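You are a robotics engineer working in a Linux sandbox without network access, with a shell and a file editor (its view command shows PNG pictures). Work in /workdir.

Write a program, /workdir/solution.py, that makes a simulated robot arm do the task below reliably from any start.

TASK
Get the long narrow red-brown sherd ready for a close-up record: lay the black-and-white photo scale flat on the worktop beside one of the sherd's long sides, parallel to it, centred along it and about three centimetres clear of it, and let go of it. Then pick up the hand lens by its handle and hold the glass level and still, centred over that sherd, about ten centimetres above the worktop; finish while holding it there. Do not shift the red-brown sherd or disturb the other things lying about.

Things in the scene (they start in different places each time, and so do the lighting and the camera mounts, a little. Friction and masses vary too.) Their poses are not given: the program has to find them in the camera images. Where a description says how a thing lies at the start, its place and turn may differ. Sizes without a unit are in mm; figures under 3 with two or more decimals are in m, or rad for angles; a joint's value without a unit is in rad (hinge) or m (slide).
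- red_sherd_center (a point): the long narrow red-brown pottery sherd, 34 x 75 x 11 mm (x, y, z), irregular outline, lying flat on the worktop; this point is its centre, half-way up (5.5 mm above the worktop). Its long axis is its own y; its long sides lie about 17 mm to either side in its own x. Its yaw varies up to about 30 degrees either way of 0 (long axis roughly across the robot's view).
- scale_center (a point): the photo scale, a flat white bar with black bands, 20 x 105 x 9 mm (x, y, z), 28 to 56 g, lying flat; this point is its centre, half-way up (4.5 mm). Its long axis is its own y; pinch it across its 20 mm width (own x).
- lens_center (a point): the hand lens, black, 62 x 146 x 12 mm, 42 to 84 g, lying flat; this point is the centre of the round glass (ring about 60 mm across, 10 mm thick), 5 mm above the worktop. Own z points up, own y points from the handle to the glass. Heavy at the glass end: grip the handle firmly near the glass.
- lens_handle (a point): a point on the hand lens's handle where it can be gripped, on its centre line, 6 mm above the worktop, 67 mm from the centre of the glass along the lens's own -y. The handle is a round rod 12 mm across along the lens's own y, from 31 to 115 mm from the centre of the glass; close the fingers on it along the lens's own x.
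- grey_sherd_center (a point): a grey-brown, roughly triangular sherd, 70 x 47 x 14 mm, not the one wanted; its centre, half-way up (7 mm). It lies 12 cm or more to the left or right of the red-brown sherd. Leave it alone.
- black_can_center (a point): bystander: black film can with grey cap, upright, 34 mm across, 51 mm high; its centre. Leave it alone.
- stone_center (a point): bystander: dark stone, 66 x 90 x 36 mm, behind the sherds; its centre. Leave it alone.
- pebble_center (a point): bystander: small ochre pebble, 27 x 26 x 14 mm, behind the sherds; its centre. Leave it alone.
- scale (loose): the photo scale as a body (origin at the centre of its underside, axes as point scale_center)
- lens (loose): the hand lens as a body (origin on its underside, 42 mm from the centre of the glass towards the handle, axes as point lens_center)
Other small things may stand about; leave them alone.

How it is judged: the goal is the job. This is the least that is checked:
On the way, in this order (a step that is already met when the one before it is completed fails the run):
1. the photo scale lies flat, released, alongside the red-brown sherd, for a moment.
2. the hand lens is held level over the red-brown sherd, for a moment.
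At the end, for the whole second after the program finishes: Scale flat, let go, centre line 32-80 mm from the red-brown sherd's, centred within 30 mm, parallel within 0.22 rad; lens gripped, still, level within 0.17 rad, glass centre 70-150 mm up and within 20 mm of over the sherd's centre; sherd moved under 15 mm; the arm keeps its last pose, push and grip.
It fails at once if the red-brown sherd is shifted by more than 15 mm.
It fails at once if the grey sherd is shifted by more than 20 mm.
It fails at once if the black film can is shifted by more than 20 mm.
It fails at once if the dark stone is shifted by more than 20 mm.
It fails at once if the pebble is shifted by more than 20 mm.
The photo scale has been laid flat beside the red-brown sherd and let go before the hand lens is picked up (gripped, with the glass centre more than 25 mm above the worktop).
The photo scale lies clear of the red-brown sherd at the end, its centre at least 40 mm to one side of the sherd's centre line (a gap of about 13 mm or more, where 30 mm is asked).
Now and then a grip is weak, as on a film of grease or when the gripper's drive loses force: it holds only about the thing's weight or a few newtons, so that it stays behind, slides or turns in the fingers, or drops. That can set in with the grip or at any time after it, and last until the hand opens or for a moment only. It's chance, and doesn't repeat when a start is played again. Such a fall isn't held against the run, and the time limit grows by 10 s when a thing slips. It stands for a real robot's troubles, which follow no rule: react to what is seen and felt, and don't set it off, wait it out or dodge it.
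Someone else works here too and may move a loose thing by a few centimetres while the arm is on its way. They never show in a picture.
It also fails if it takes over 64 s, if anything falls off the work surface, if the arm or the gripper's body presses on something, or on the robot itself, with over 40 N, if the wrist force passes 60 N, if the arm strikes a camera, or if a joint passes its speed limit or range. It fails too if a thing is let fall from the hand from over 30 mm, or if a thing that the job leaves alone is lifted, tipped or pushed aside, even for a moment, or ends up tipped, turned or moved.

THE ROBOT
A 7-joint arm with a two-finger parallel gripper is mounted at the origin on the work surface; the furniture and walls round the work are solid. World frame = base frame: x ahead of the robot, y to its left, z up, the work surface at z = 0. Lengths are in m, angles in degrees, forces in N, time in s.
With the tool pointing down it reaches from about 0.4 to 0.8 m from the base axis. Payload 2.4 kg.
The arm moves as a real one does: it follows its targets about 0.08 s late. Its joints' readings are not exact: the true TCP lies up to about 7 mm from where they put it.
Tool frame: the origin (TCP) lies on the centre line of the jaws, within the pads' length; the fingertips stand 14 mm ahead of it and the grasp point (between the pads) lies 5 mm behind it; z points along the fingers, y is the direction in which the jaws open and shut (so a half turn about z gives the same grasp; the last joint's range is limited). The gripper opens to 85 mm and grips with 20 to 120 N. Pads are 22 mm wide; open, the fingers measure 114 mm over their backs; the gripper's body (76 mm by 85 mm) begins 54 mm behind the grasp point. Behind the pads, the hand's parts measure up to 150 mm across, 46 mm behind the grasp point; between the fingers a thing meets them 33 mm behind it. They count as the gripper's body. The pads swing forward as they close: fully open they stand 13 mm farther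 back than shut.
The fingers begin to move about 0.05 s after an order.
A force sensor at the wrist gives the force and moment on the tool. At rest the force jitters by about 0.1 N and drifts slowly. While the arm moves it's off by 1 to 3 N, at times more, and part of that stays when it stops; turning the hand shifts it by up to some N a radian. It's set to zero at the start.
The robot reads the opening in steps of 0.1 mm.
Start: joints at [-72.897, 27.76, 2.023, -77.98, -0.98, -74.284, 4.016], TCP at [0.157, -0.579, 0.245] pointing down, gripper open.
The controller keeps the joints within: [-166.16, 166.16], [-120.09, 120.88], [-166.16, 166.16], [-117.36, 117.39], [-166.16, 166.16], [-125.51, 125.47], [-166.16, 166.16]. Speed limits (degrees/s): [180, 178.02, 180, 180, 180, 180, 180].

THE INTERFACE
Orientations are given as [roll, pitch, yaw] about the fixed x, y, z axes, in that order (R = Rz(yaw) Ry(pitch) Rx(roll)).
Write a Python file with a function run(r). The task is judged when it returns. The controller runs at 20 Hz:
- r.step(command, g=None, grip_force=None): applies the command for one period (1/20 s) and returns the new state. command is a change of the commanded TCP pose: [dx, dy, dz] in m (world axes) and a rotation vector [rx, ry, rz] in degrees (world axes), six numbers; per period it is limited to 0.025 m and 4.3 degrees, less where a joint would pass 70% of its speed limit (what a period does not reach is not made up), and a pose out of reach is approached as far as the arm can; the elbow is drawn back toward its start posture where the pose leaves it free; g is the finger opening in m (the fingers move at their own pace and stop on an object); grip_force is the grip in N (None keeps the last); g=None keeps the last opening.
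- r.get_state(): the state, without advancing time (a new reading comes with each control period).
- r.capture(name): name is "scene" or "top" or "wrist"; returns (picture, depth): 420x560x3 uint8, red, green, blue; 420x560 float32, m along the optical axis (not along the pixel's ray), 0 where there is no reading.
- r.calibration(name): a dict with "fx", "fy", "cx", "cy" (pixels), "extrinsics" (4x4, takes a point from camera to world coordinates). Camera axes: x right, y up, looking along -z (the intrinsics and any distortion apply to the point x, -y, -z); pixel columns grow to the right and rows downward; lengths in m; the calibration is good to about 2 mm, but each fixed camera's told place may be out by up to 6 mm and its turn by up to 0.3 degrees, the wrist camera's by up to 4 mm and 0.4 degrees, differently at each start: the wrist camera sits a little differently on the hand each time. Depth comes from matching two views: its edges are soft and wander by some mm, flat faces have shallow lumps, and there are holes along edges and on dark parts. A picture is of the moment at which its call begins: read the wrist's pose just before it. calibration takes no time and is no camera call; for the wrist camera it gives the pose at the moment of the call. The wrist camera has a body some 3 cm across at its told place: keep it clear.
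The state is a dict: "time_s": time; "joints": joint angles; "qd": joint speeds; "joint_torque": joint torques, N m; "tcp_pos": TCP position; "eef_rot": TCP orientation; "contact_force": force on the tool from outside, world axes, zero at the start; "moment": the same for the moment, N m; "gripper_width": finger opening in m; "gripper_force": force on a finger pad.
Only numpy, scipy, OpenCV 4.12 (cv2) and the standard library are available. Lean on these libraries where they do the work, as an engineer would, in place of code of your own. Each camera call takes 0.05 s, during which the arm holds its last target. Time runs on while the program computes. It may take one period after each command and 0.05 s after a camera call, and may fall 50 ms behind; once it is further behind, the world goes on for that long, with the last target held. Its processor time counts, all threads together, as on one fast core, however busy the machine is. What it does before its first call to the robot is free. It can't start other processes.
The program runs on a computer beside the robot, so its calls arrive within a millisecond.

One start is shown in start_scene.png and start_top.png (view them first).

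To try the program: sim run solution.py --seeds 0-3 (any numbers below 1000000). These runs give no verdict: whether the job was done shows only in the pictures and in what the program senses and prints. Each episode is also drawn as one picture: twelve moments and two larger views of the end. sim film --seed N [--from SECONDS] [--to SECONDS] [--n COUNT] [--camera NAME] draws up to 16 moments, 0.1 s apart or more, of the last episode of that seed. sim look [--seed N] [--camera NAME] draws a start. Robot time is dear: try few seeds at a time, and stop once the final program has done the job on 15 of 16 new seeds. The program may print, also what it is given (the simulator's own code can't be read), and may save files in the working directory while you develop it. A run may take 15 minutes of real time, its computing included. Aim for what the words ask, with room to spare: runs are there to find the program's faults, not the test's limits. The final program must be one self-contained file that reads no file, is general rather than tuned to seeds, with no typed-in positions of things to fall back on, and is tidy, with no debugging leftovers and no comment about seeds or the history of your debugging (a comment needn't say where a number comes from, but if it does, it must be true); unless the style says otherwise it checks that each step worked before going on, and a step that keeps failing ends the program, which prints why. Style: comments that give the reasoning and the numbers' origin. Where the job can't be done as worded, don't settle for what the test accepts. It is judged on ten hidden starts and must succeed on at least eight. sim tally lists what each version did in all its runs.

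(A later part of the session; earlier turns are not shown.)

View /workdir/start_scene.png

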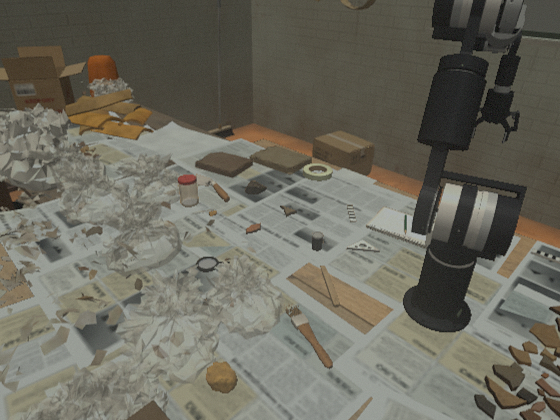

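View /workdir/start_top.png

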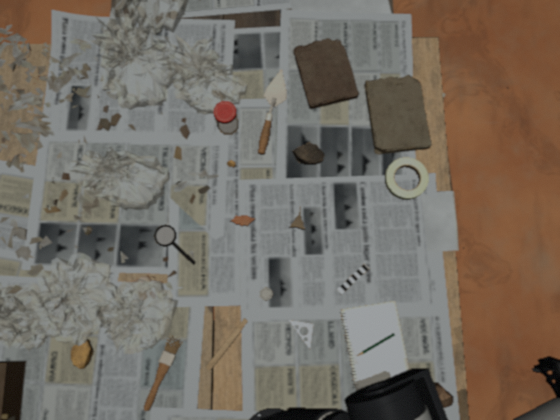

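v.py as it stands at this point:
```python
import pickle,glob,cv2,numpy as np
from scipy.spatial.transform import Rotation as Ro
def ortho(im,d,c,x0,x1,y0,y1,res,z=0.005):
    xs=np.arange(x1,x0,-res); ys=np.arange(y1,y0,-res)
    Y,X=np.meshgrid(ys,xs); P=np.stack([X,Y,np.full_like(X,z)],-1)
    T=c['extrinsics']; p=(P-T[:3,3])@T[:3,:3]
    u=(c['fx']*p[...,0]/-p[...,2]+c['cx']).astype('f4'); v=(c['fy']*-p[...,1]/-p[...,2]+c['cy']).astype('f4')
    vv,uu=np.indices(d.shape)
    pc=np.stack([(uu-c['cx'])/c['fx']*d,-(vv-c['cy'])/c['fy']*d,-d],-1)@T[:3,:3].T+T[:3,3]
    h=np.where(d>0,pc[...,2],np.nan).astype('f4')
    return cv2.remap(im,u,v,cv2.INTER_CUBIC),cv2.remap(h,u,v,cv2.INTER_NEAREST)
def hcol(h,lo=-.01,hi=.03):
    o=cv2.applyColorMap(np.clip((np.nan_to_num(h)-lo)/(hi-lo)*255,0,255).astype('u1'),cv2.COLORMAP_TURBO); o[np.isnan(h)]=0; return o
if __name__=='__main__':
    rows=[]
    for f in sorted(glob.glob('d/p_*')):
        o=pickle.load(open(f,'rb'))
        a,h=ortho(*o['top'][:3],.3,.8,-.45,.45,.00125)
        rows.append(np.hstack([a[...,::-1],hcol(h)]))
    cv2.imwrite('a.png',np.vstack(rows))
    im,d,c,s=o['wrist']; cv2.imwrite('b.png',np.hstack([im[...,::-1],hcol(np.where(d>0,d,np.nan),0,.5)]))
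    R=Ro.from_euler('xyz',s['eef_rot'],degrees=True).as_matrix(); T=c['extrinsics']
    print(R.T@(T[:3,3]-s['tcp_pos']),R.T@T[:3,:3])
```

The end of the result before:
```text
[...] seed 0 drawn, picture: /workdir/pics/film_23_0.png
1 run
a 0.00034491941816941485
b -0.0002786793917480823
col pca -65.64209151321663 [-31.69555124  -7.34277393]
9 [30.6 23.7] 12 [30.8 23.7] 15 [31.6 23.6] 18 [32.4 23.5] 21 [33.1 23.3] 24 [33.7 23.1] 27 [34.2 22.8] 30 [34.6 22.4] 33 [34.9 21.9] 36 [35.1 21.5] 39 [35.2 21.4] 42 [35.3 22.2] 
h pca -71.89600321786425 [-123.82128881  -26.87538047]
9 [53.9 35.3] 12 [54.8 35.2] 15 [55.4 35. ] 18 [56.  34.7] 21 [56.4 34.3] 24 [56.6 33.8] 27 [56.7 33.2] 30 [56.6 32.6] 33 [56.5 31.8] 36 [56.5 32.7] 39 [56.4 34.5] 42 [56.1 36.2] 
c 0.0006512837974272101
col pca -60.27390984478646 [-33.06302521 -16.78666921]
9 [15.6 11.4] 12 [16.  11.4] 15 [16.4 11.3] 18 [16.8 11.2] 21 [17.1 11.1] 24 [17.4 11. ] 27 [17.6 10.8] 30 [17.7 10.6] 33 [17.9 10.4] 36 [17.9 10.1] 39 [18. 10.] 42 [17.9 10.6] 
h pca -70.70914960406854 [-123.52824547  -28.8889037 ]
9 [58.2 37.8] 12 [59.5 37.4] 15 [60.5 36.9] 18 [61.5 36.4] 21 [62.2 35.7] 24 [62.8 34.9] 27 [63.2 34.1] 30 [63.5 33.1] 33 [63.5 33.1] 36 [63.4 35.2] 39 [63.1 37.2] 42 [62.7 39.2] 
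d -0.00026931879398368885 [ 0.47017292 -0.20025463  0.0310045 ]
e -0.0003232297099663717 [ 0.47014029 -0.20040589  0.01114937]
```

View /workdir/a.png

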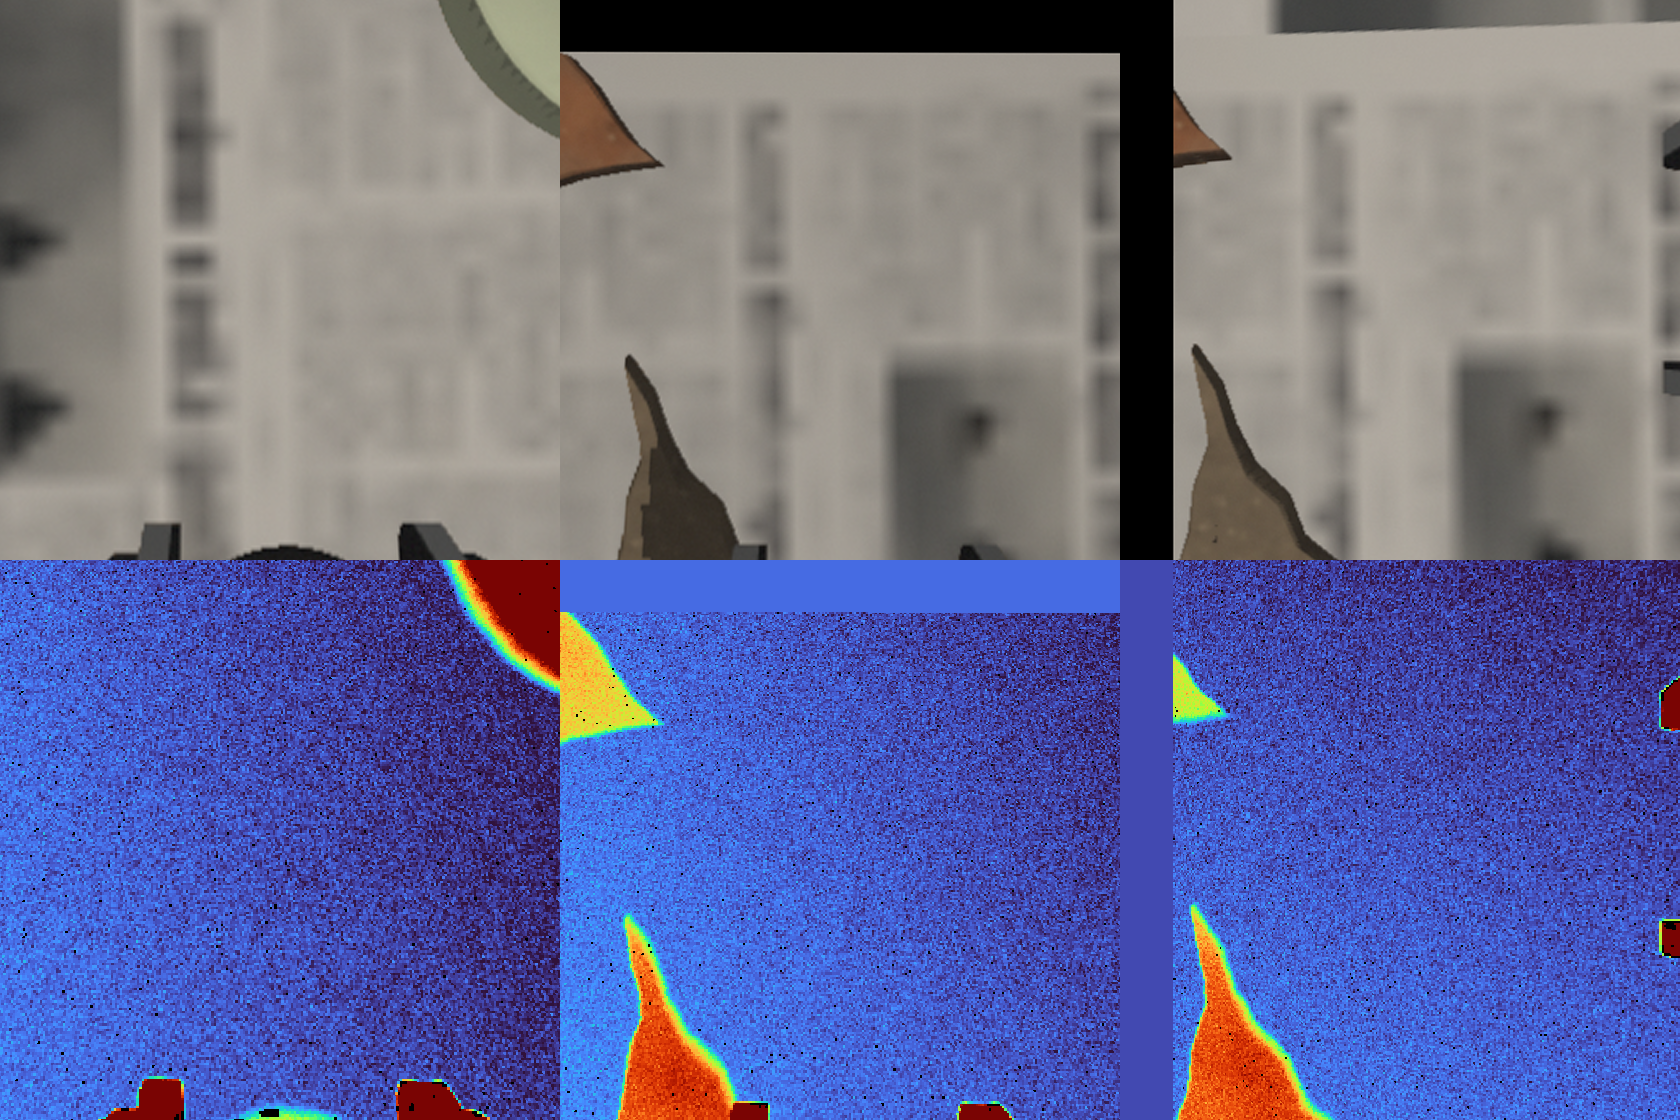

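```bash
cd /workdir; cat > v6.py <<'E'
from v import *
A=[]
for f in sorted(glob.glob('d/q_*')):
    o=pickle.load(open(f,'rb'))
    for k,(cx,cy) in (('w0',(.6,-.275)),('w2',(.515,.33))):
        im,d,c,s=o[k]; a,h=ortho(im,d,c,cx-.08,cx+.0799,cy-.08,cy+.0799,.0004,z=.009); A.append(np.vstack([a[...,::-1],hcol(h,-.002,.016)]))
cv2.imwrite('a.png',np.hstack(A))
E
python3 v6.py
```

View /workdir/a.png

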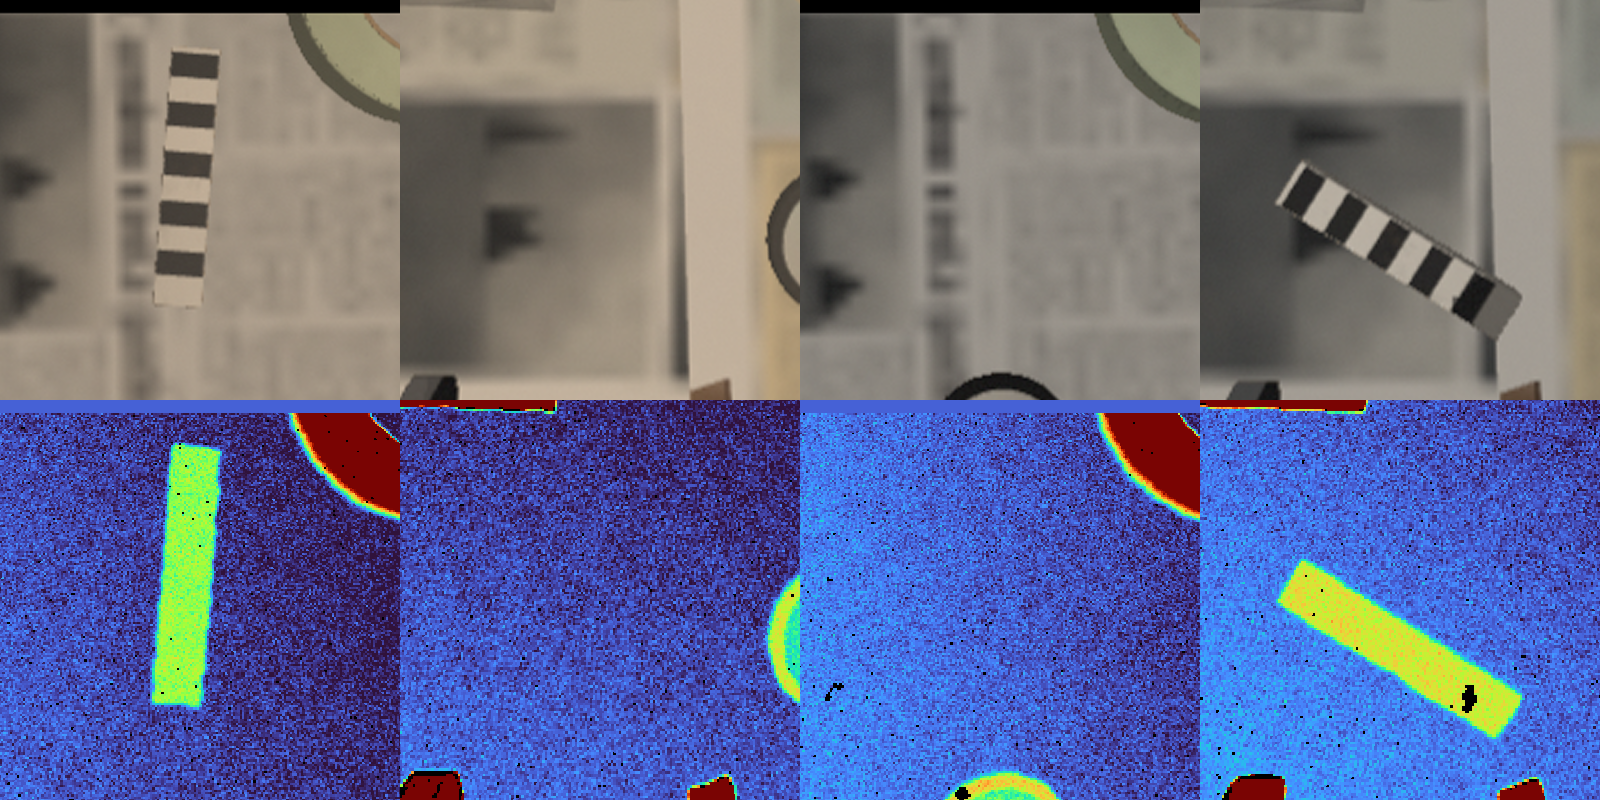

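```bash
cd /workdir; cat > solution.py <<'E'
"""Lay the photo scale beside the red-brown sherd, then hold the hand lens over it.

The top camera (3 mm a pixel, about 1 cm out) only says where to look. Every
pose that the hand acts on comes from the wrist camera, so that the arm's own
error of up to 7 mm is common to seeing and reaching, and cancels. Height is
found by touching the worktop. Each grip and each result is checked in a
picture and done again if it is not right.

Lengths are in m and angles in rad. A flat pose is (x, y, yaw), with yaw along
the thing's long axis. The hand points down; its yaw is that of tool x, the
side on which the wrist camera sits.
"""
from collections import namedtuple

import cv2
import numpy as np
from scipy import ndimage, optimize
from scipy.spatial.transform import Rotation

cv2.setNumThreads(1)  # all threads count as robot time, so more gain nothing

# The job, from the task's words and sizes.
SCALE_OFFSET = 0.017 + 0.030 + 0.010  # half sherd + gap + half scale
LENS_HEIGHT = 0.100
GLASS_AHEAD = 0.050  # grip to glass centre: ring 31 + half pad 11 + 8 mm spare
SHERD_AXIS_TURN = np.radians(0.0)

# The hand.
TIP_AHEAD = 0.014    # shut fingertips ahead of the TCP
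OPEN = 0.042         # 11 mm of room on either side of the scale
RELEASE = 0.032      # the finger's back then stays 9 mm off the sherd
TIP_CLEAR = 0.0015   # fingertips above the worktop while gripping

# TCP heights.
SURVEY_Z = 0.150     # the wrist camera takes in the sherd and both its sides
CARRY_Z = 0.105      # fingertips and load pass 40 mm over the 51 mm film can
DANGLE_Z = 0.150     # the same for a lens that hangs 45 degrees down
LOW_Z = 0.036        # fingertips 12 mm over the thickest thing to be picked up
VIEW_AHEAD = 0.044   # middle of the worktop seen beyond the fingers, from TCP

# Motion. The controller allows 0.5 m/s and 86 degrees/s.
PERIOD = 0.05
SPEED = 0.40
TURN_SPEED = np.radians(80)
REACH = (0.43, 0.77)  # 3 cm inside the stated reach
BUMP_FORCE = 15.0     # far above the sensor's 3 N drift, far below the 40 N limit
TOUCH_FORCE = 2.5     # against a baseline taken just before, in slow motion

TRIES = 5


class Retry(Exception):
    """A step went wrong in a way that another try may mend."""


class GiveUp(Exception):
    """The job cannot go on."""


# --------------------------------------------------------------- geometry

def wrap(angle, period=2 * np.pi):
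    return (angle + period / 2) % period - period / 2


def unit(yaw):
    return np.array([np.cos(yaw), np.sin(yaw)])


def bearing(xy):
    return np.arctan2(xy[1], xy[0])


def to_local(xy, pose):
    """Coordinates of world points along and across a flat pose."""
    d = xy - pose[:2]
    return d @ unit(pose[2]), d @ unit(pose[2] + np.pi / 2)


def shifted(pose, along, across=0.0):
    xy = pose[:2] + along * unit(pose[2]) + across * unit(pose[2] + np.pi / 2)
    return np.r_[xy, pose[2]]


def box_distance(u, v, half_u, half_v):
    """Signed distance from a centred rectangle, negative inside."""
    a, b = abs(u) - half_u, abs(v) - half_v
    return np.hypot(np.maximum(a, 0), np.maximum(b, 0)) + np.minimum(np.maximum(a, b), 0)


def fit_plane(points, bands, start=None):
    """Fit z = a x + b y + c to the points within ever narrower bands of it."""
    design = np.c_[points[:, :2], np.ones(len(points))]
    plane = np.array([0, 0, np.median(points[:, 2])]) if start is None else start
    for band in bands:
        near = abs(points[:, 2] - design @ plane) < band
        if near.sum() >= 30:
            plane = np.linalg.lstsq(design[near], points[near, 2], rcond=None)[0]
    return plane


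def plane_z(plane, xy):
    return xy[..., 0] * plane[0] + xy[..., 1] * plane[1] + plane[2]


# ----------------------------------------------------------------- things
# outline(u, v) is the signed distance from the edge; paint(u, v) is true where
# the thing's colour cue (see View) is strong.

def scale_outline(u, v):
    return box_distance(u, v, 0.0525, 0.010)


def scale_paint(u, v):
    # Five 10 mm black bands at a 20 mm pitch, measured in wrist pictures.
    return (scale_outline(u, v) < 0) & (u % 0.020 < 0.010) & (abs(u - 0.005) < 0.045)


def lens_outline(u, v):
    # The origin is the grip; the handle runs from 31 to 115 mm behind the glass.
    ring = np.hypot(u - GLASS_AHEAD, v) - 0.0305
    return np.minimum(ring, box_distance(u - GLASS_AHEAD + 0.072, v, 0.043, 0.006))


def lens_paint(u, v):
    return (lens_outline(u, v) < 0) & (np.hypot(u - GLASS_AHEAD, v) > 0.025)


def sherd_outline(u, v):
    # An ellipse of about the sherd's area; only used to find it and mask it.
    return (np.hypot(u / 0.032, v / 0.015) - 1) * 0.018


def sherd_paint(u, v):
    return sherd_outline(u, v) < 0


Thing = namedtuple("Thing", "name outline paint cue top width force")
SCALE = Thing("photo scale", scale_outline, scale_paint, "dark", 0.009, 0.020, 40)
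# The lens's weight acts some 3 cm ahead of the pads, hence the firmer grip.
LENS = Thing("hand lens", lens_outline, lens_paint, "dark", 0.010, 0.012, 80)
SHERD = Thing("red-brown sherd", sherd_outline, sherd_paint, "red", 0.011, None, None)

# fit: 1 where the heights agree wholly with the outline, 0 on bare worktop.
# seen: the share of the outline that was in sight.
Match = namedtuple("Match", "pose fit seen")
Hold = namedtuple("Hold", "centre tilt")  # centre in the tool frame


# ------------------------------------------------------------- perception

def balanced(positive, negative):
    """Weights that score 1 on cues of +1 in one mask and -1 in the other."""
    return (positive / positive.sum() - negative / negative.sum()).astype(np.float32) / 2


def templates(thing, u, v):
    """Height and colour weights: the thing against a 7 mm border of worktop."""
    distance = thing.outline(u, v)
    near = distance < 0.007
    inside = np.clip(0.5 - distance / 0.002, 0, 1)
    paint = thing.paint(u, v)
    plain = (distance < 0 if thing is SCALE else near) & ~paint
    return balanced(inside, (1 - inside) * near), balanced(paint, plain)


class View:
    """One picture with depth, as world points and heights over the worktop."""

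    RADIUS = 0.090  # holds any thing's template at any yaw

    def __init__(self, picture, depth, calibration):
        self.cal = c = calibration
        self.turn, self.eye = c["extrinsics"][:3, :3], c["extrinsics"][:3, 3]
        self.picture, self.depth = picture, depth
        row, col = np.indices(depth.shape, dtype=np.float32)
        rays = np.dstack([(col - c["cx"]) / c["fx"], (c["cy"] - row) / c["fy"], -np.ones_like(row)])
        self.points = (rays * np.where(depth > 0, depth, np.nan)[..., None]) @ self.turn.T + self.eye
        sample = self.points[::5, ::5].reshape(-1, 3)
        sample = sample[abs(sample[:, 2]) < 0.025]
        self.ground = np.zeros(3)
        if len(sample) > 200:
            self.ground = fit_plane(sample, (0.010, 0.005, 0.003, 0.003))
        self.height = (self.points[..., 2] - plane_z(self.ground, self.points)).astype(np.float32)

    def plan(self, thing, centre, half, cell):
        """Maps from above, rows along x: (corner, raised, colour cue), in -1..1.

        Raised is 0 where there is no reading or something taller is in the way.
        The maps are laid at 3/4 of the thing's height, where the side that faces
        the camera and the hidden side shift the outline equally.
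        """
        corner = np.asarray(centre) - half
        nx, ny = (2 * np.broadcast_to(half, 2) / cell).astype(int) + 1
        xy = corner + cell * np.moveaxis(np.indices((nx, ny)), 0, -1)
        p = (np.dstack([xy, plane_z(self.ground, xy) + 0.75 * thing.top]) - self.eye) @ self.turn
        col = (self.cal["cx"] - self.cal["fx"] * p[..., 0] / p[..., 2]).astype(np.float32)
        row = (self.cal["cy"] + self.cal["fy"] * p[..., 1] / p[..., 2]).astype(np.float32)
        height = cv2.remap(self.height, col, row, cv2.INTER_NEAREST, borderValue=np.nan)
        known = height < 0.028
        raised = np.where(known, np.clip((height - 0.0045) / 0.0025, -1, 1), 0)
        rgb = cv2.remap(self.picture, col, row, cv2.INTER_LINEAR, borderMode=cv2.BORDER_REPLICATE)
        log = np.log(rgb.astype(np.float32) + 5)  # ratios do not depend on the light's strength
        if thing.cue == "red":
            cue = log[..., 0] - log[..., 1]
            cue = (cue - np.median(cue)) / 0.2 - 1  # the sherd is about 0.4 above the paper
        else:
            grey = log.mean(axis=2)
            cue = (cv2.GaussianBlur(grey, (0, 0), 0.010 / cell) - grey) / 0.3
        cue = np.clip(cue, -1, 1) * ~(height >= 0.028)
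        return corner, raised.astype(np.float32), cue.astype(np.float32)

    def search(self, thing, centre, half, cell, refuted=()):
        """The best flat pose by height and colour, away from refuted places."""
        n = int(self.RADIUS / cell)
        corner, raised, cue = self.plan(thing, centre, np.asarray(half) + n * cell, cell)
        offsets = cell * (np.moveaxis(np.indices((2 * n + 1,) * 2), 0, -1) - n)
        yaws = np.radians(np.arange(0, 180 if thing is SHERD else 360, 7.5))
        scores = []
        for yaw in yaws:
            shape, paint = templates(thing, *to_local(offsets, np.array([0, 0, yaw])))
            scores.append(cv2.matchTemplate(raised, shape, cv2.TM_CCORR)
                          + cv2.matchTemplate(cue, paint, cv2.TM_CCORR))
        scores = np.array(scores)
        xy = corner + cell * (np.moveaxis(np.indices(scores.shape[1:]), 0, -1) + n)
        for place in refuted:
            scores[:, np.linalg.norm(xy - place[:2], axis=-1) < 0.04] = -np.inf
        k, i, j = np.unravel_index(scores.argmax(), scores.shape)
        return np.r_[xy[i, j], yaws[k]]

    def refine(self, thing, pose):
        """Slide and turn the outline onto the heights, from a pose within a few mm."""
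        cell = 0.001
        corner, raised, _ = self.plan(thing, pose[:2], self.RADIUS + 0.010, cell)
        u, v = np.mgrid[-self.RADIUS:self.RADIUS:0.0015, -0.04:0.04:0.0015]
        weights, _ = templates(thing, u, v)
        u, v, weights = u[weights != 0], v[weights != 0], weights[weights != 0]

        def sample(p):
            at = (p[:2] - corner)[:, None] + np.outer(unit(p[2]), u) + np.outer(unit(p[2] + np.pi / 2), v)
            return ndimage.map_coordinates(raised, at / cell, order=1)

        simplex = pose + np.vstack([np.zeros(3), np.diag([0.003, 0.003, 0.06])])
        best = optimize.minimize(lambda p: -weights @ sample(p), pose, method="Nelder-Mead",
                                 options=dict(initial_simplex=simplex, xatol=3e-4, fatol=1e-3, maxfev=120))
        seen = abs(weights) @ (sample(best.x) != 0)
        return Match(best.x, -best.fun / max(seen, 1e-3), seen)

    def locate(self, thing, near, within):
        """The thing's pose within a distance of a place, or None if it is not seen."""
        match = self.refine(thing, self.search(thing, near[:2], within, 0.002))
        return match.pose if match.fit > 0.6 and match.seen > 0.5 else None

    def locate_sherd(self, near):
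        """Centre and long axis from the moments of the raised red patch, or None."""
        rough = self.search(SHERD, near[:2], 0.05, 0.002)
        cell = 0.0005
        corner, raised, red = self.plan(SHERD, rough[:2], 0.08, cell)
        labels, count = ndimage.label(ndimage.binary_closing((red > 0) & (raised >= 0), iterations=2))
        if count == 0:
            return None
        xy = corner + cell * np.argwhere(labels == 1 + np.bincount(labels.ravel())[1:].argmax())
        if not 900e-6 < len(xy) * cell ** 2 < 2200e-6:  # it fills about 55% of 34 x 75 mm
            return None
        axis = np.linalg.eigh(np.cov(xy.T))[1][:, 1]
        return np.r_[xy.mean(axis=0), bearing(axis) + SHERD_AXIS_TURN]

    def solid(self):
        """Pixels off the depth steps, where readings float between near and far."""
        kernel = np.ones((3, 3), np.uint8)
        far = cv2.dilate(self.depth, kernel)
        near = cv2.erode(np.where(self.depth > 0, self.depth, np.float32(9)), kernel)
        return (self.depth > 0) & (far - near < 0.008)

    def obstacles(self, ignore):
        """(x, y, height) of what stands on the worktop, but for (thing, pose) pairs."""
        mask = self.solid() & (self.height > 0.006) & (self.height < 0.085)
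        mask = ndimage.binary_opening(mask, np.ones((2, 2)))
        points = np.c_[self.points[mask][:, :2], self.height[mask]][::2]
        for thing, pose in ignore:
            margin = 0.012 if thing is SHERD else 0.006  # the sherd's tips overrun its ellipse
            points = points[thing.outline(*to_local(points[:, :2], pose)) > margin]
        return points


def hand_clearance(obstacles, pose, opening):
    """Least distance from the obstacles to the hand, down on the worktop at a pose.

    Pads are 22 mm wide and 15 mm thick; the links spread from 30 mm above the tips
    (seen in wrist depth); the 76 x 150 mm body begins about 60 mm above them.
    """
    u, v = to_local(obstacles[:, :2], pose)
    h = obstacles[:, 2]
    half_u = np.select([h < 0.030, h < 0.060], [0.011, 0.020], 0.043)
    half_v = np.minimum(opening / 2 + 0.015 + np.maximum(h - 0.030, 0), 0.075)
    return box_distance(u, v, half_u, half_v).min(initial=np.inf)


def choose_spot(sherd, obstacles):
    """The scale's place: the roomier side, off the asked pose only if both are tight."""
    def merit(spot, departure):
        room = min(hand_clearance(obstacles, spot, RELEASE),
                   scale_outline(*to_local(obstacles[:, :2], spot)).min(initial=np.inf))
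        radius = np.linalg.norm(spot[:2])
        overreach = max(REACH[0] - radius, radius - REACH[1], 0)
        score = (min(room, 0.010) + 0.1 * min(room, 0.050) - 0.4 * departure
                 - 0.3 * overreach - 0.005 * abs(radius - np.mean(REACH)))
        return score, room, spot

    _, room, spot = max((merit(shifted(sherd, along, side * (SCALE_OFFSET + extra)), abs(along) + abs(extra))
                         for side in (-1, 1) for along in (0, -0.010, 0.010) for extra in (0, -0.005, 0.005)),
                        key=lambda option: option[0])
    if room < 0.002:
        raise GiveUp("there is no room for the scale on either side of the sherd")
    return spot


def scale_error(scale, sherd):
    """How far the scale is from the asked pose: across, along, turn."""
    along, across = to_local(scale[:2], sherd)
    return np.abs([abs(across) - SCALE_OFFSET, along, wrap(scale[2] - sherd[2], np.pi)])


# ------------------------------------------------------------------ robot

def swing(opening):
    """How far the pads stand back: 13 mm fully open, 2.2 mm at 40 mm (by touch)."""
    return 0.013 * (opening / 0.085) ** 2.3


def turn_of(state):
    return Rotation.from_euler("xyz", state["eef_rot"], degrees=True)


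def wrist_yaw(yaw, xy):
    """The yaw, unwrapped into the wrist's range, which is centred on the arm's bearing.

    The last joint gives 166 degrees either way; a swing of the elbow gives the rest.
    """
    return bearing(xy) + wrap(yaw - bearing(xy))


class Arm:
    """Smooth straight moves with the hand pointing down, all guarded by force."""

    def __init__(self, r):
        self.r = r
        self.state = r.get_state()
        self.opening, self.force = OPEN, SCALE.force
        self.carrying = None
        self.camera_error = np.zeros(3)  # in the tool frame
        self.yaw = wrist_yaw(np.radians(self.state["eef_rot"][2]), self.pos)

    @property
    def pos(self):
        return self.state["tcp_pos"]

    def step(self, shift=(0, 0, 0), turn=(0, 0, 0)):
        self.state = self.r.step(np.r_[shift, np.degrees(turn)], self.opening, self.force)
        self.yaw += wrap(np.radians(self.state["eef_rot"][2]) - self.yaw)

    def wait(self, periods):
        for _ in range(periods):
            self.step()

    def move(self, xy=None, z=None, yaw=None, speed=SPEED, tolerance=0.0015):
        """Go to a pose and settle there. If the load is lost, raise Retry on arrival."""
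        goal = np.r_[self.pos[:2] if xy is None else xy, self.pos[2] if z is None else z]
        yaw = self.yaw if yaw is None else wrist_yaw(yaw, goal)
        shift, turn = goal - self.pos, np.array([0, 0, yaw - self.yaw])
        # A half cosine peaks at pi/2 of its mean speed; the root caps it at 1.2 m/s^2.
        length = np.linalg.norm(shift)
        duration = max(np.pi / 2 * max(length / speed, abs(turn[2]) / TURN_SPEED), 2 * np.sqrt(length))
        shares = np.diff(1 - np.cos(np.linspace(0, np.pi, int(duration / PERIOD) + 2))) / 2
        base = self.state["contact_force"]
        for share in shares:
            self.step(shift * share, turn * share)
            push = self.state["contact_force"] - base
            if np.linalg.norm(push) > BUMP_FORCE:
                self.step(-2 * shift * share, -2 * turn * share)  # take back the lag
                self.wait(3)
                raise Retry(f"the hand met something ({np.linalg.norm(push):.0f} N)")
        self.wait(2)
        # Joint friction leaves about 1 mm, and a joint at its limit more: servo it out.
        target = Rotation.from_euler("xyz", [np.pi, 0, yaw])
        for _ in range(30):
            miss, twist = goal - self.pos, (target * turn_of(self.state).inv()).as_rotvec()
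            if np.linalg.norm(miss) < tolerance and np.linalg.norm(twist) < 0.01:
                return
            self.step(0.25 * miss, 0.25 * twist)
        if np.linalg.norm(miss) > 0.005:
            raise Retry("the arm could not reach the pose")

    def touch_down(self, expected_z, press=TOUCH_FORCE):
        """Sink until something pushes back; return the TCP height at which it did.

        Contact was measured at 18 N/mm and the arm lags 0.08 s, so the last 5 mm
        go at 10 mm/s and the lag is taken back at once.
        """
        base = self.state["contact_force"][2]
        while self.pos[2] > expected_z - 0.010:
            sink = 0.001 if self.pos[2] > expected_z + 0.005 else 0.0005
            before = self.pos[2]
            self.step([0, 0, -sink])
            if self.state["contact_force"][2] - base > press:
                z = self.pos[2]
                self.step([0, 0, 2 * sink + 0.0003])
                self.wait(2)
                return z
            if self.pos[2] > before - 0.0001 and self.state["contact_force"][2] < base - BUMP_FORCE:
                break
        raise Retry("the worktop was not felt where it was seen")

    def set_fingers(self, opening, force=None):
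        """Order an opening and wait until the fingers have stopped."""
        self.opening, self.force = opening, force or self.force
        self.wait(3)
        for _ in range(30):
            before = self.state["gripper_width"]
            self.step()
            if abs(self.state["gripper_width"] - before) < 0.0002:
                return

    def look(self, camera="wrist"):
        self.state = self.r.get_state()
        calibration = dict(self.r.calibration(camera))
        if camera == "wrist":
            calibration["extrinsics"] = np.array(calibration["extrinsics"])
            calibration["extrinsics"][:3, 3] -= turn_of(self.state).apply(self.camera_error)
        return View(*self.r.capture(camera), calibration)

    def in_tool_frame(self, view):
        return (view.points - self.pos) @ turn_of(self.state).as_matrix()

    def centre_camera(self):
        """Find the camera's sideways error: the open pads lie evenly about the TCP."""
        view = self.look()
        x, y, z = self.in_tool_frame(view)[view.solid()].T
        face = (abs(x - 0.011) < 0.006) & (abs(z + 0.018) < 0.008) & (abs(abs(y) - 0.046) < 0.012)
        sides = [face & (y < 0), face & (y > 0)]
        if min(side.sum() for side in sides) > 50:
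            self.camera_error[1] = np.mean([np.median(y[side]) for side in sides])

    def grips(self, thing):
        return abs(self.state["gripper_width"] - thing.width) < 0.004

    def inspect(self, thing):
        """Centre (of the bar, or of the glass) and tilt of the thing held, or None."""
        view = self.look()
        points = self.in_tool_frame(view)
        x, y, z = np.moveaxis(points, -1, 0)
        # The space beyond the pads' 11 mm edge, about the level of the fingertips.
        mask = view.solid() & (x > 0.017) & (x < 0.120) & (abs(y) < 0.040) & (z > -0.012) & (z < 0.032)
        labels, count = ndimage.label(ndimage.binary_closing(mask, iterations=3))
        if count == 0 or not self.grips(thing):
            return None
        body = points[mask & (labels == 1 + np.bincount(labels.ravel())[1:].argmax())]
        if len(body) < 300:
            return None
        if thing is LENS:
            centre, radius = cv2.minEnclosingCircle(body[:, :2].astype(np.float32) * 1000)
            centre = np.array(centre) / 1000
            body = body[np.linalg.norm(body[:, :2] - centre, axis=1) < 0.021]  # glass, not ring
            if not 26 < radius < 38 or len(body) < 300:
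                return None
        else:
            centre = np.array([np.percentile(body[:, 0], 99) - 0.052, np.median(body[:, 1])])
        plane = fit_plane(body, (0.030, 0.004, 0.002))
        return Hold(np.r_[centre, plane_z(plane, centre)], np.arctan(np.hypot(*plane[:2])))


# -------------------------------------------------------------------- job

class Job:
    # The top camera's search window: everything within reach ahead of the robot.
    WINDOW = ((0.57, 0.0), (0.23, 0.52))
    MAX_TILT = np.radians(5)  # half of what counts as level

    def __init__(self, r):
        self.arm = Arm(r)
        self.arm.centre_camera()
        self.park = self.arm.pos.copy()
        top = self.arm.look("top")
        self.poses = {thing: top.search(thing, *self.WINDOW, 0.003) for thing in (SHERD, SCALE, LENS)}
        self.homes = {}  # where each thing was first picked up: a place known to be free

    def say(self, text):
        print(f"{self.arm.state['time_s']:5.1f} s  {text}")

    def rise(self, z=CARRY_Z):
        if self.arm.pos[2] < z - 0.005:
            self.arm.move(z=z, tolerance=0.004)

    def nearer_way(self, pose):
        """A bar's pose either way round, whichever is the less turn within a safe range."""
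        options = [wrist_yaw(pose[2] + half_turn, pose) for half_turn in (0, np.pi)]
        options = [yaw for yaw in options if abs(yaw - bearing(pose)) < np.radians(140)]
        return np.r_[pose[:2], min(options, key=lambda yaw: abs(yaw - self.arm.yaw))]

    def find(self, thing):
        """Look at the thing from above with the wrist camera; return the view.

        If it is not where it was thought to be, look wider, then get the arm out
        of the top camera's way and try that camera's next best guess.
        """
        refuted = []
        for _ in range(3):
            guess = self.poses[thing] if thing is LENS else self.nearer_way(self.poses[thing])
            self.rise()
            if thing is SHERD:
                self.arm.move(shifted(guess, -VIEW_AHEAD)[:2], SURVEY_Z, guess[2])
                view = self.arm.look()
                pose = view.locate_sherd(guess)
            else:
                self.arm.move(guess[:2], CARRY_Z, guess[2])
                view = self.arm.look()
                pose = view.locate(thing, guess, 0.07)
                if pose is None:
                    self.arm.move(shifted(guess, -VIEW_AHEAD)[:2], 0.25)
                    view = self.arm.look()
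                    pose = view.locate(thing, guess, 0.18)
            if pose is not None:
                self.poses[thing] = pose
                return view
            self.say(f"the {thing.name} is not where expected")
            refuted.append(guess)
            self.poses[thing] = self.search_from_top(thing, refuted[1:])
        raise GiveUp(f"the {thing.name} cannot be found")

    def search_from_top(self, thing, refuted):
        self.arm.move(z=self.park[2], tolerance=0.004)
        self.arm.move(0.5 * unit(-1.0), yaw=-1.0, tolerance=0.004)
        return self.arm.look("top").search(thing, *self.WINDOW, 0.003, refuted)

    def plan_grip(self, thing, view):
        """Hand pose and opening; narrower or further along if a neighbour is in the way."""
        pose = self.poses[thing] if thing is LENS else self.nearer_way(self.poses[thing])
        obstacles = view.obstacles([(thing, pose)])
        obstacles = obstacles[obstacles[:, 2] < 0.025]
        places = (0, -0.012, -0.024) if thing is LENS else (0, -0.015, 0.015, -0.030, 0.030)
        for along in places:
            for opening in (OPEN, thing.width + 0.010):
                if hand_clearance(obstacles, shifted(pose, along), opening) > 0.003:
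                    return shifted(pose, along), opening
        raise GiveUp(f"the {thing.name} cannot be gripped without touching its neighbours")

    def still_there(self, thing):
        """Look again, since someone may have moved it; out of sight counts as unmoved."""
        old = self.poses[thing]
        match = self.arm.look().refine(thing, old)
        if match.seen < 0.3:
            return True
        along, across = to_local(match.pose[:2], old)
        return (match.fit > 0.6 and abs(along) < 0.006 and abs(across) < 0.004
                and abs(match.pose[2] - old[2]) < np.radians(5))

    def pick(self, thing):
        """Grip the thing, lift it and return how it sits in the hand."""
        arm = self.arm
        arm.opening = OPEN
        view = self.find(thing)
        grip, arm.opening = self.plan_grip(thing, view)
        ground = plane_z(view.ground, grip[:2])
        if np.linalg.norm(grip[:2] - arm.pos[:2]) > 0.02 or abs(wrap(grip[2] - arm.yaw)) > 0.3:
            arm.move(grip[:2], CARRY_Z, grip[2])
        arm.move(grip[:2], ground + LOW_Z, grip[2], tolerance=0.001)
        if not self.still_there(thing):
            raise Retry(f"the {thing.name} has moved")
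        expected = ground + TIP_AHEAD - swing(arm.opening)
        touch = arm.touch_down(expected)
        if touch > expected + 0.006:  # the camera errs by 4 mm at most, the things are 9 thick
            raise Retry(f"a finger came down on something beside the {thing.name}")
        # The pads swing forward as they close, so leave room for that.
        arm.move(z=touch + swing(arm.opening) - swing(thing.width) + TIP_CLEAR, tolerance=0.0006)
        if not self.still_there(thing):
            raise Retry(f"the {thing.name} has moved")
        self.homes.setdefault(thing, np.r_[grip, arm.pos[2]])
        arm.set_fingers(0.0, thing.force)
        if not arm.grips(thing):
            arm.set_fingers(OPEN)
            raise Retry(f"the fingers did not close on the {thing.name}")
        arm.wait(2)  # let the grip build up
        arm.move(z=CARRY_Z, speed=0.2)
        return self.check_hold(thing)

    def check_hold(self, thing):
        hold = self.arm.inspect(thing)
        if hold is None or hold.tilt > self.MAX_TILT:
            raise Retry(f"the {thing.name} has slipped")
        return hold

    def carry(self, thing, xy, z, yaw):
        """Move with the load; if it is lost on the way, note where to look for it."""
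        self.arm.move(xy, z, yaw, speed=0.3)
        return self.check_hold(thing)

    def let_go(self, opening):
        self.arm.set_fingers(opening)
        self.rise()

    def recover(self, thing):
        """Get back to an empty hand at carrying height, putting back what it holds."""
        arm = self.arm
        if arm.opening == 0 and arm.state["gripper_width"] > 0.004:
            home = self.homes[thing]
            self.rise(DANGLE_Z)
            arm.move(home[:2], yaw=home[2], speed=0.3)
            arm.force = 20  # so that a tilted thing can swing flat as it meets the worktop
            arm.move(z=home[3] + 0.010, speed=0.06)
            arm.touch_down(home[3], press=8.0)
            self.poses[thing] = home[:3]
        self.let_go(OPEN)

    def scale_is_laid(self, view, slack=1.0):
        """True or False by the picture, None if the scale is not in sight."""
        pose = view.locate(SCALE, self.poses[SCALE], 0.07)
        if pose is None:
            return None
        self.poses[SCALE] = pose
        error = scale_error(pose, self.poses[SHERD])
        self.say(f"scale is off by {error[0] * 1000:.1f} mm across, {error[1] * 1000:.1f} mm along, "
                 f"{np.degrees(error[2]):.1f} degrees")
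        return bool(np.all(error < slack * np.array([0.009, 0.015, np.radians(5)])))

    def lay_scale(self):
        arm = self.arm
        view = self.find(SHERD)
        for _ in range(TRIES):
            ignore = [(SHERD, self.poses[SHERD]), (SCALE, self.poses[SCALE])]
            spot = choose_spot(self.poses[SHERD], view.obstacles(ignore))
            try:
                self.pick(SCALE)
                spot = self.nearer_way(spot)
                hold = self.carry(SCALE, spot[:2], CARRY_Z, spot[2])
                # Tool y is opposite to the flat pose's, since the hand points down.
                arm.move(shifted(spot, -hold.centre[0], hold.centre[1])[:2], tolerance=0.001,
                         z=plane_z(view.ground, spot[:2]) + hold.centre[2] + SCALE.top + 0.012, speed=0.15)
                self.poses[SCALE] = spot
                if not arm.grips(SCALE):
                    raise Retry("the photo scale has slipped")
                expected = arm.pos[2] - 0.012
                if arm.touch_down(expected) > expected + 0.006:
                    raise Retry("the photo scale came down on something")
                self.let_go(RELEASE)
                view = self.find(SHERD)
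                if self.scale_is_laid(view):
                    return
                self.say("the photo scale does not lie right")
            except Retry as why:
                self.say(why)
                self.recover(SCALE)
        raise GiveUp(f"the photo scale could not be laid in {TRIES} tries")

    def lens_yaw(self):
        """Point the lens at the scale as far as the arm allows.

        The hand then stands over the sherd's other side and hides neither.
        """
        sherd = self.poses[SHERD][:2]
        wanted = bearing(self.poses[SCALE][:2] - sherd)
        yaws = bearing(sherd) + np.radians(np.arange(-130, 131, 10))

        def cost(yaw):
            radius = np.linalg.norm(sherd - GLASS_AHEAD * unit(yaw))
            overreach = max(REACH[0] - radius, radius - REACH[1], 0)
            return 200 * overreach + abs(wrap(yaw - wanted)) + 0.3 * abs(yaw - self.arm.yaw)

        return min(yaws, key=cost)

    def hold_lens(self):
        arm = self.arm
        for _ in range(TRIES):
            try:
                hold = self.pick(LENS)
                goal = np.r_[self.poses[SHERD][:2], self.lens_yaw()]
                for _ in range(3):
                    # The glass's face is seen 2 mm above its centre.
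                    hand = shifted(goal, -hold.centre[0], hold.centre[1])
                    z = self.ground + LENS_HEIGHT + hold.centre[2] + 0.002
                    before, hold = hold, self.carry(LENS, hand[:2], z, goal[2])
                    if np.linalg.norm(hold.centre - before.centre) < 0.002:
                        break
                else:
                    raise Retry("the hand lens keeps creeping in the fingers")
                return
            except Retry as why:
                self.say(why)
                self.recover(LENS)
        raise GiveUp(f"the hand lens could not be held in {TRIES} tries")


def run(r):
    job = Job(r)
    try:
        job.lay_scale()
        job.hold_lens()
        job.say("done")
    except (GiveUp, Retry) as why:
        job.say(f"stopped: {why}")
E
cat > t1.py <<'E'
from v import *
import time, solution as S
T=[]
for f in sorted(glob.glob('d/p_*')):
    o=pickle.load(open(f,'rb')); t=time.process_time(); V=S.View(*o['top'][:3])
    a,h=ortho(*o['top'][:3],.3,.7999,-.45,.4999,.002,z=.011); a=cv2.convertScaleAbs(a[...,::-1],alpha=150/np.median(a))
    out=[]
    for th,col in ((S.SHERD,(0,255,0)),(S.SCALE,(255,0,0)),(S.LENS,(0,0,255))):
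        p=V.search(th,*S.Job.WINDOW,.003); px=lambda q:(int((.5-q[1])/.002),int((.8-q[0])/.002))
        cv2.arrowedLine(a,px(p),px(S.shifted(p,.05)),col,2)
    print(f,time.process_time()-t); T.append(a)
while len(T)%4: T.append(T[0]*0)
cv2.imwrite('a.png',np.vstack([np.hstack(T[i:i+4]) for i in range(0,len(T),4)]))
for f in sorted(glob.glob('d/q_*')):
    o=pickle.load(open(f,'rb')); V=S.View(*o['top'][:3]); g={th:V.search(th,*S.Job.WINDOW,.003) for th in (S.SHERD,S.SCALE,S.LENS)}
    for k in ('w0','w1','w2','w3','w4'):
        t=time.process_time();W=S.View(*o[k][:3]); print(k,'sherd',W.locate_sherd(g[S.SHERD]),time.process_time()-t)
        for th in (S.SCALE,S.LENS):
            t=time.process_time();m=W.refine(th,W.search(th,g[th][:2],.07,.002)); print('   ',th.name,m.pose.round(4),round(m.fit,2),round(m.seen,2),round(time.process_time()-t,2))
E
python3 t1.py
```

View /workdir/a.png

```text
d/p_11321.pkl 0.20894761899999992
d/p_13911.pkl 0.19882909400000015
d/p_15488.pkl 0.19347097599999996
d/p_18036.pkl 0.18628115099999998
d/p_20226.pkl 0.19455055600000004
d/p_24370.pkl 0.19017486400000028
d/p_24516.pkl 0.18890256300000008
d/p_36052.pkl 0.18201350000000005
d/p_39993.pkl 0.1810724800000001
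d/p_47178.pkl 0.17657757799999985
d/p_48831.pkl 0.18693737200000005
d/p_51356.pkl 0.18651533099999984
d/p_54753.pkl 0.18999258900000005
d/p_63688.pkl 0.18490466999999988
d/p_72229.pkl 0.18444548199999966
d/p_73336.pkl 0.19120937100000024
d/p_86235.pkl 0.194192095
d/p_87743.pkl 0.18971596300000027
d/p_88232.pkl 0.2015678000000003
w0 sherd [ 0.63086657 -0.07071801  2.01189808] 0.057484321999999644
    photo scale [ 0.61   -0.2698  6.2029] 0.95 0.93 0.11
    hand lens [0.487  0.151  4.7124] -0.0 0.0 0.12
w1 sherd [ 0.63077769 -0.07061301  2.00274605] 0.0567815610000002
    photo scale [ 0.6084 -0.2492  3.361 ] 0.96 0.21 0.11
    hand lens [0.5477 0.2229 2.9668] 0.76 0.94 0.12
w2 sherd None 0.054876830999999626
    photo scale [ 0.633  -0.264   3.1416] -0.0 0.0 0.11
    hand lens [0.5467 0.2231 2.9706] 0.81 0.94 0.12
w3 sherd None 0.05655482199999984
    photo scale [ 0.635 -0.342  0.   ] -0.0 0.0 0.12
    hand lens [0.5461 0.2185 2.968 ] 0.81 0.95 0.13
w4 sherd None 0.05654121199999995
    photo scale [ 0.613  -0.284   6.1523] -0.0 0.0 0.11
    hand lens [0.5499 0.2169 2.9682] 0.8 0.89 0.12
w0 sherd None 0.05609770099999967
    photo scale [0.57   0.256  2.7489] -0.0 0.0 0.11
    hand lens [ 0.4858 -0.3244  1.3017] 0.81 0.94 0.12
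w1 sherd [0.67351444 0.01184148 1.01816251] 0.05700771199999988
    photo scale [0.5121 0.2881 6.1386] 0.7 0.27 0.12
    hand lens [ 0.5484 -0.259   3.3807] 0.81 0.35 0.12
w2 sherd None 0.05490980099999998
    photo scale [0.4948 0.3304 1.0136] 0.96 0.92 0.12
    hand lens [ 0.433  -0.397   3.4034] -0.0 0.0 0.12
w3 sherd None 0.05761453199999966
    photo scale [0.4975 0.3285 1.0127] 0.96 0.93 0.12
    hand lens [ 0.419  -0.397   1.5708] -0.0 0.0 0.12
w4 sherd [0.67761154 0.01166379 1.03912958] 0.058097093000000655
    photo scale [0.4995 0.3313 1.0128] 0.95 0.9 0.12
    hand lens [ 0.527  -0.397   1.4399] -0.0 0.0 0.12
```

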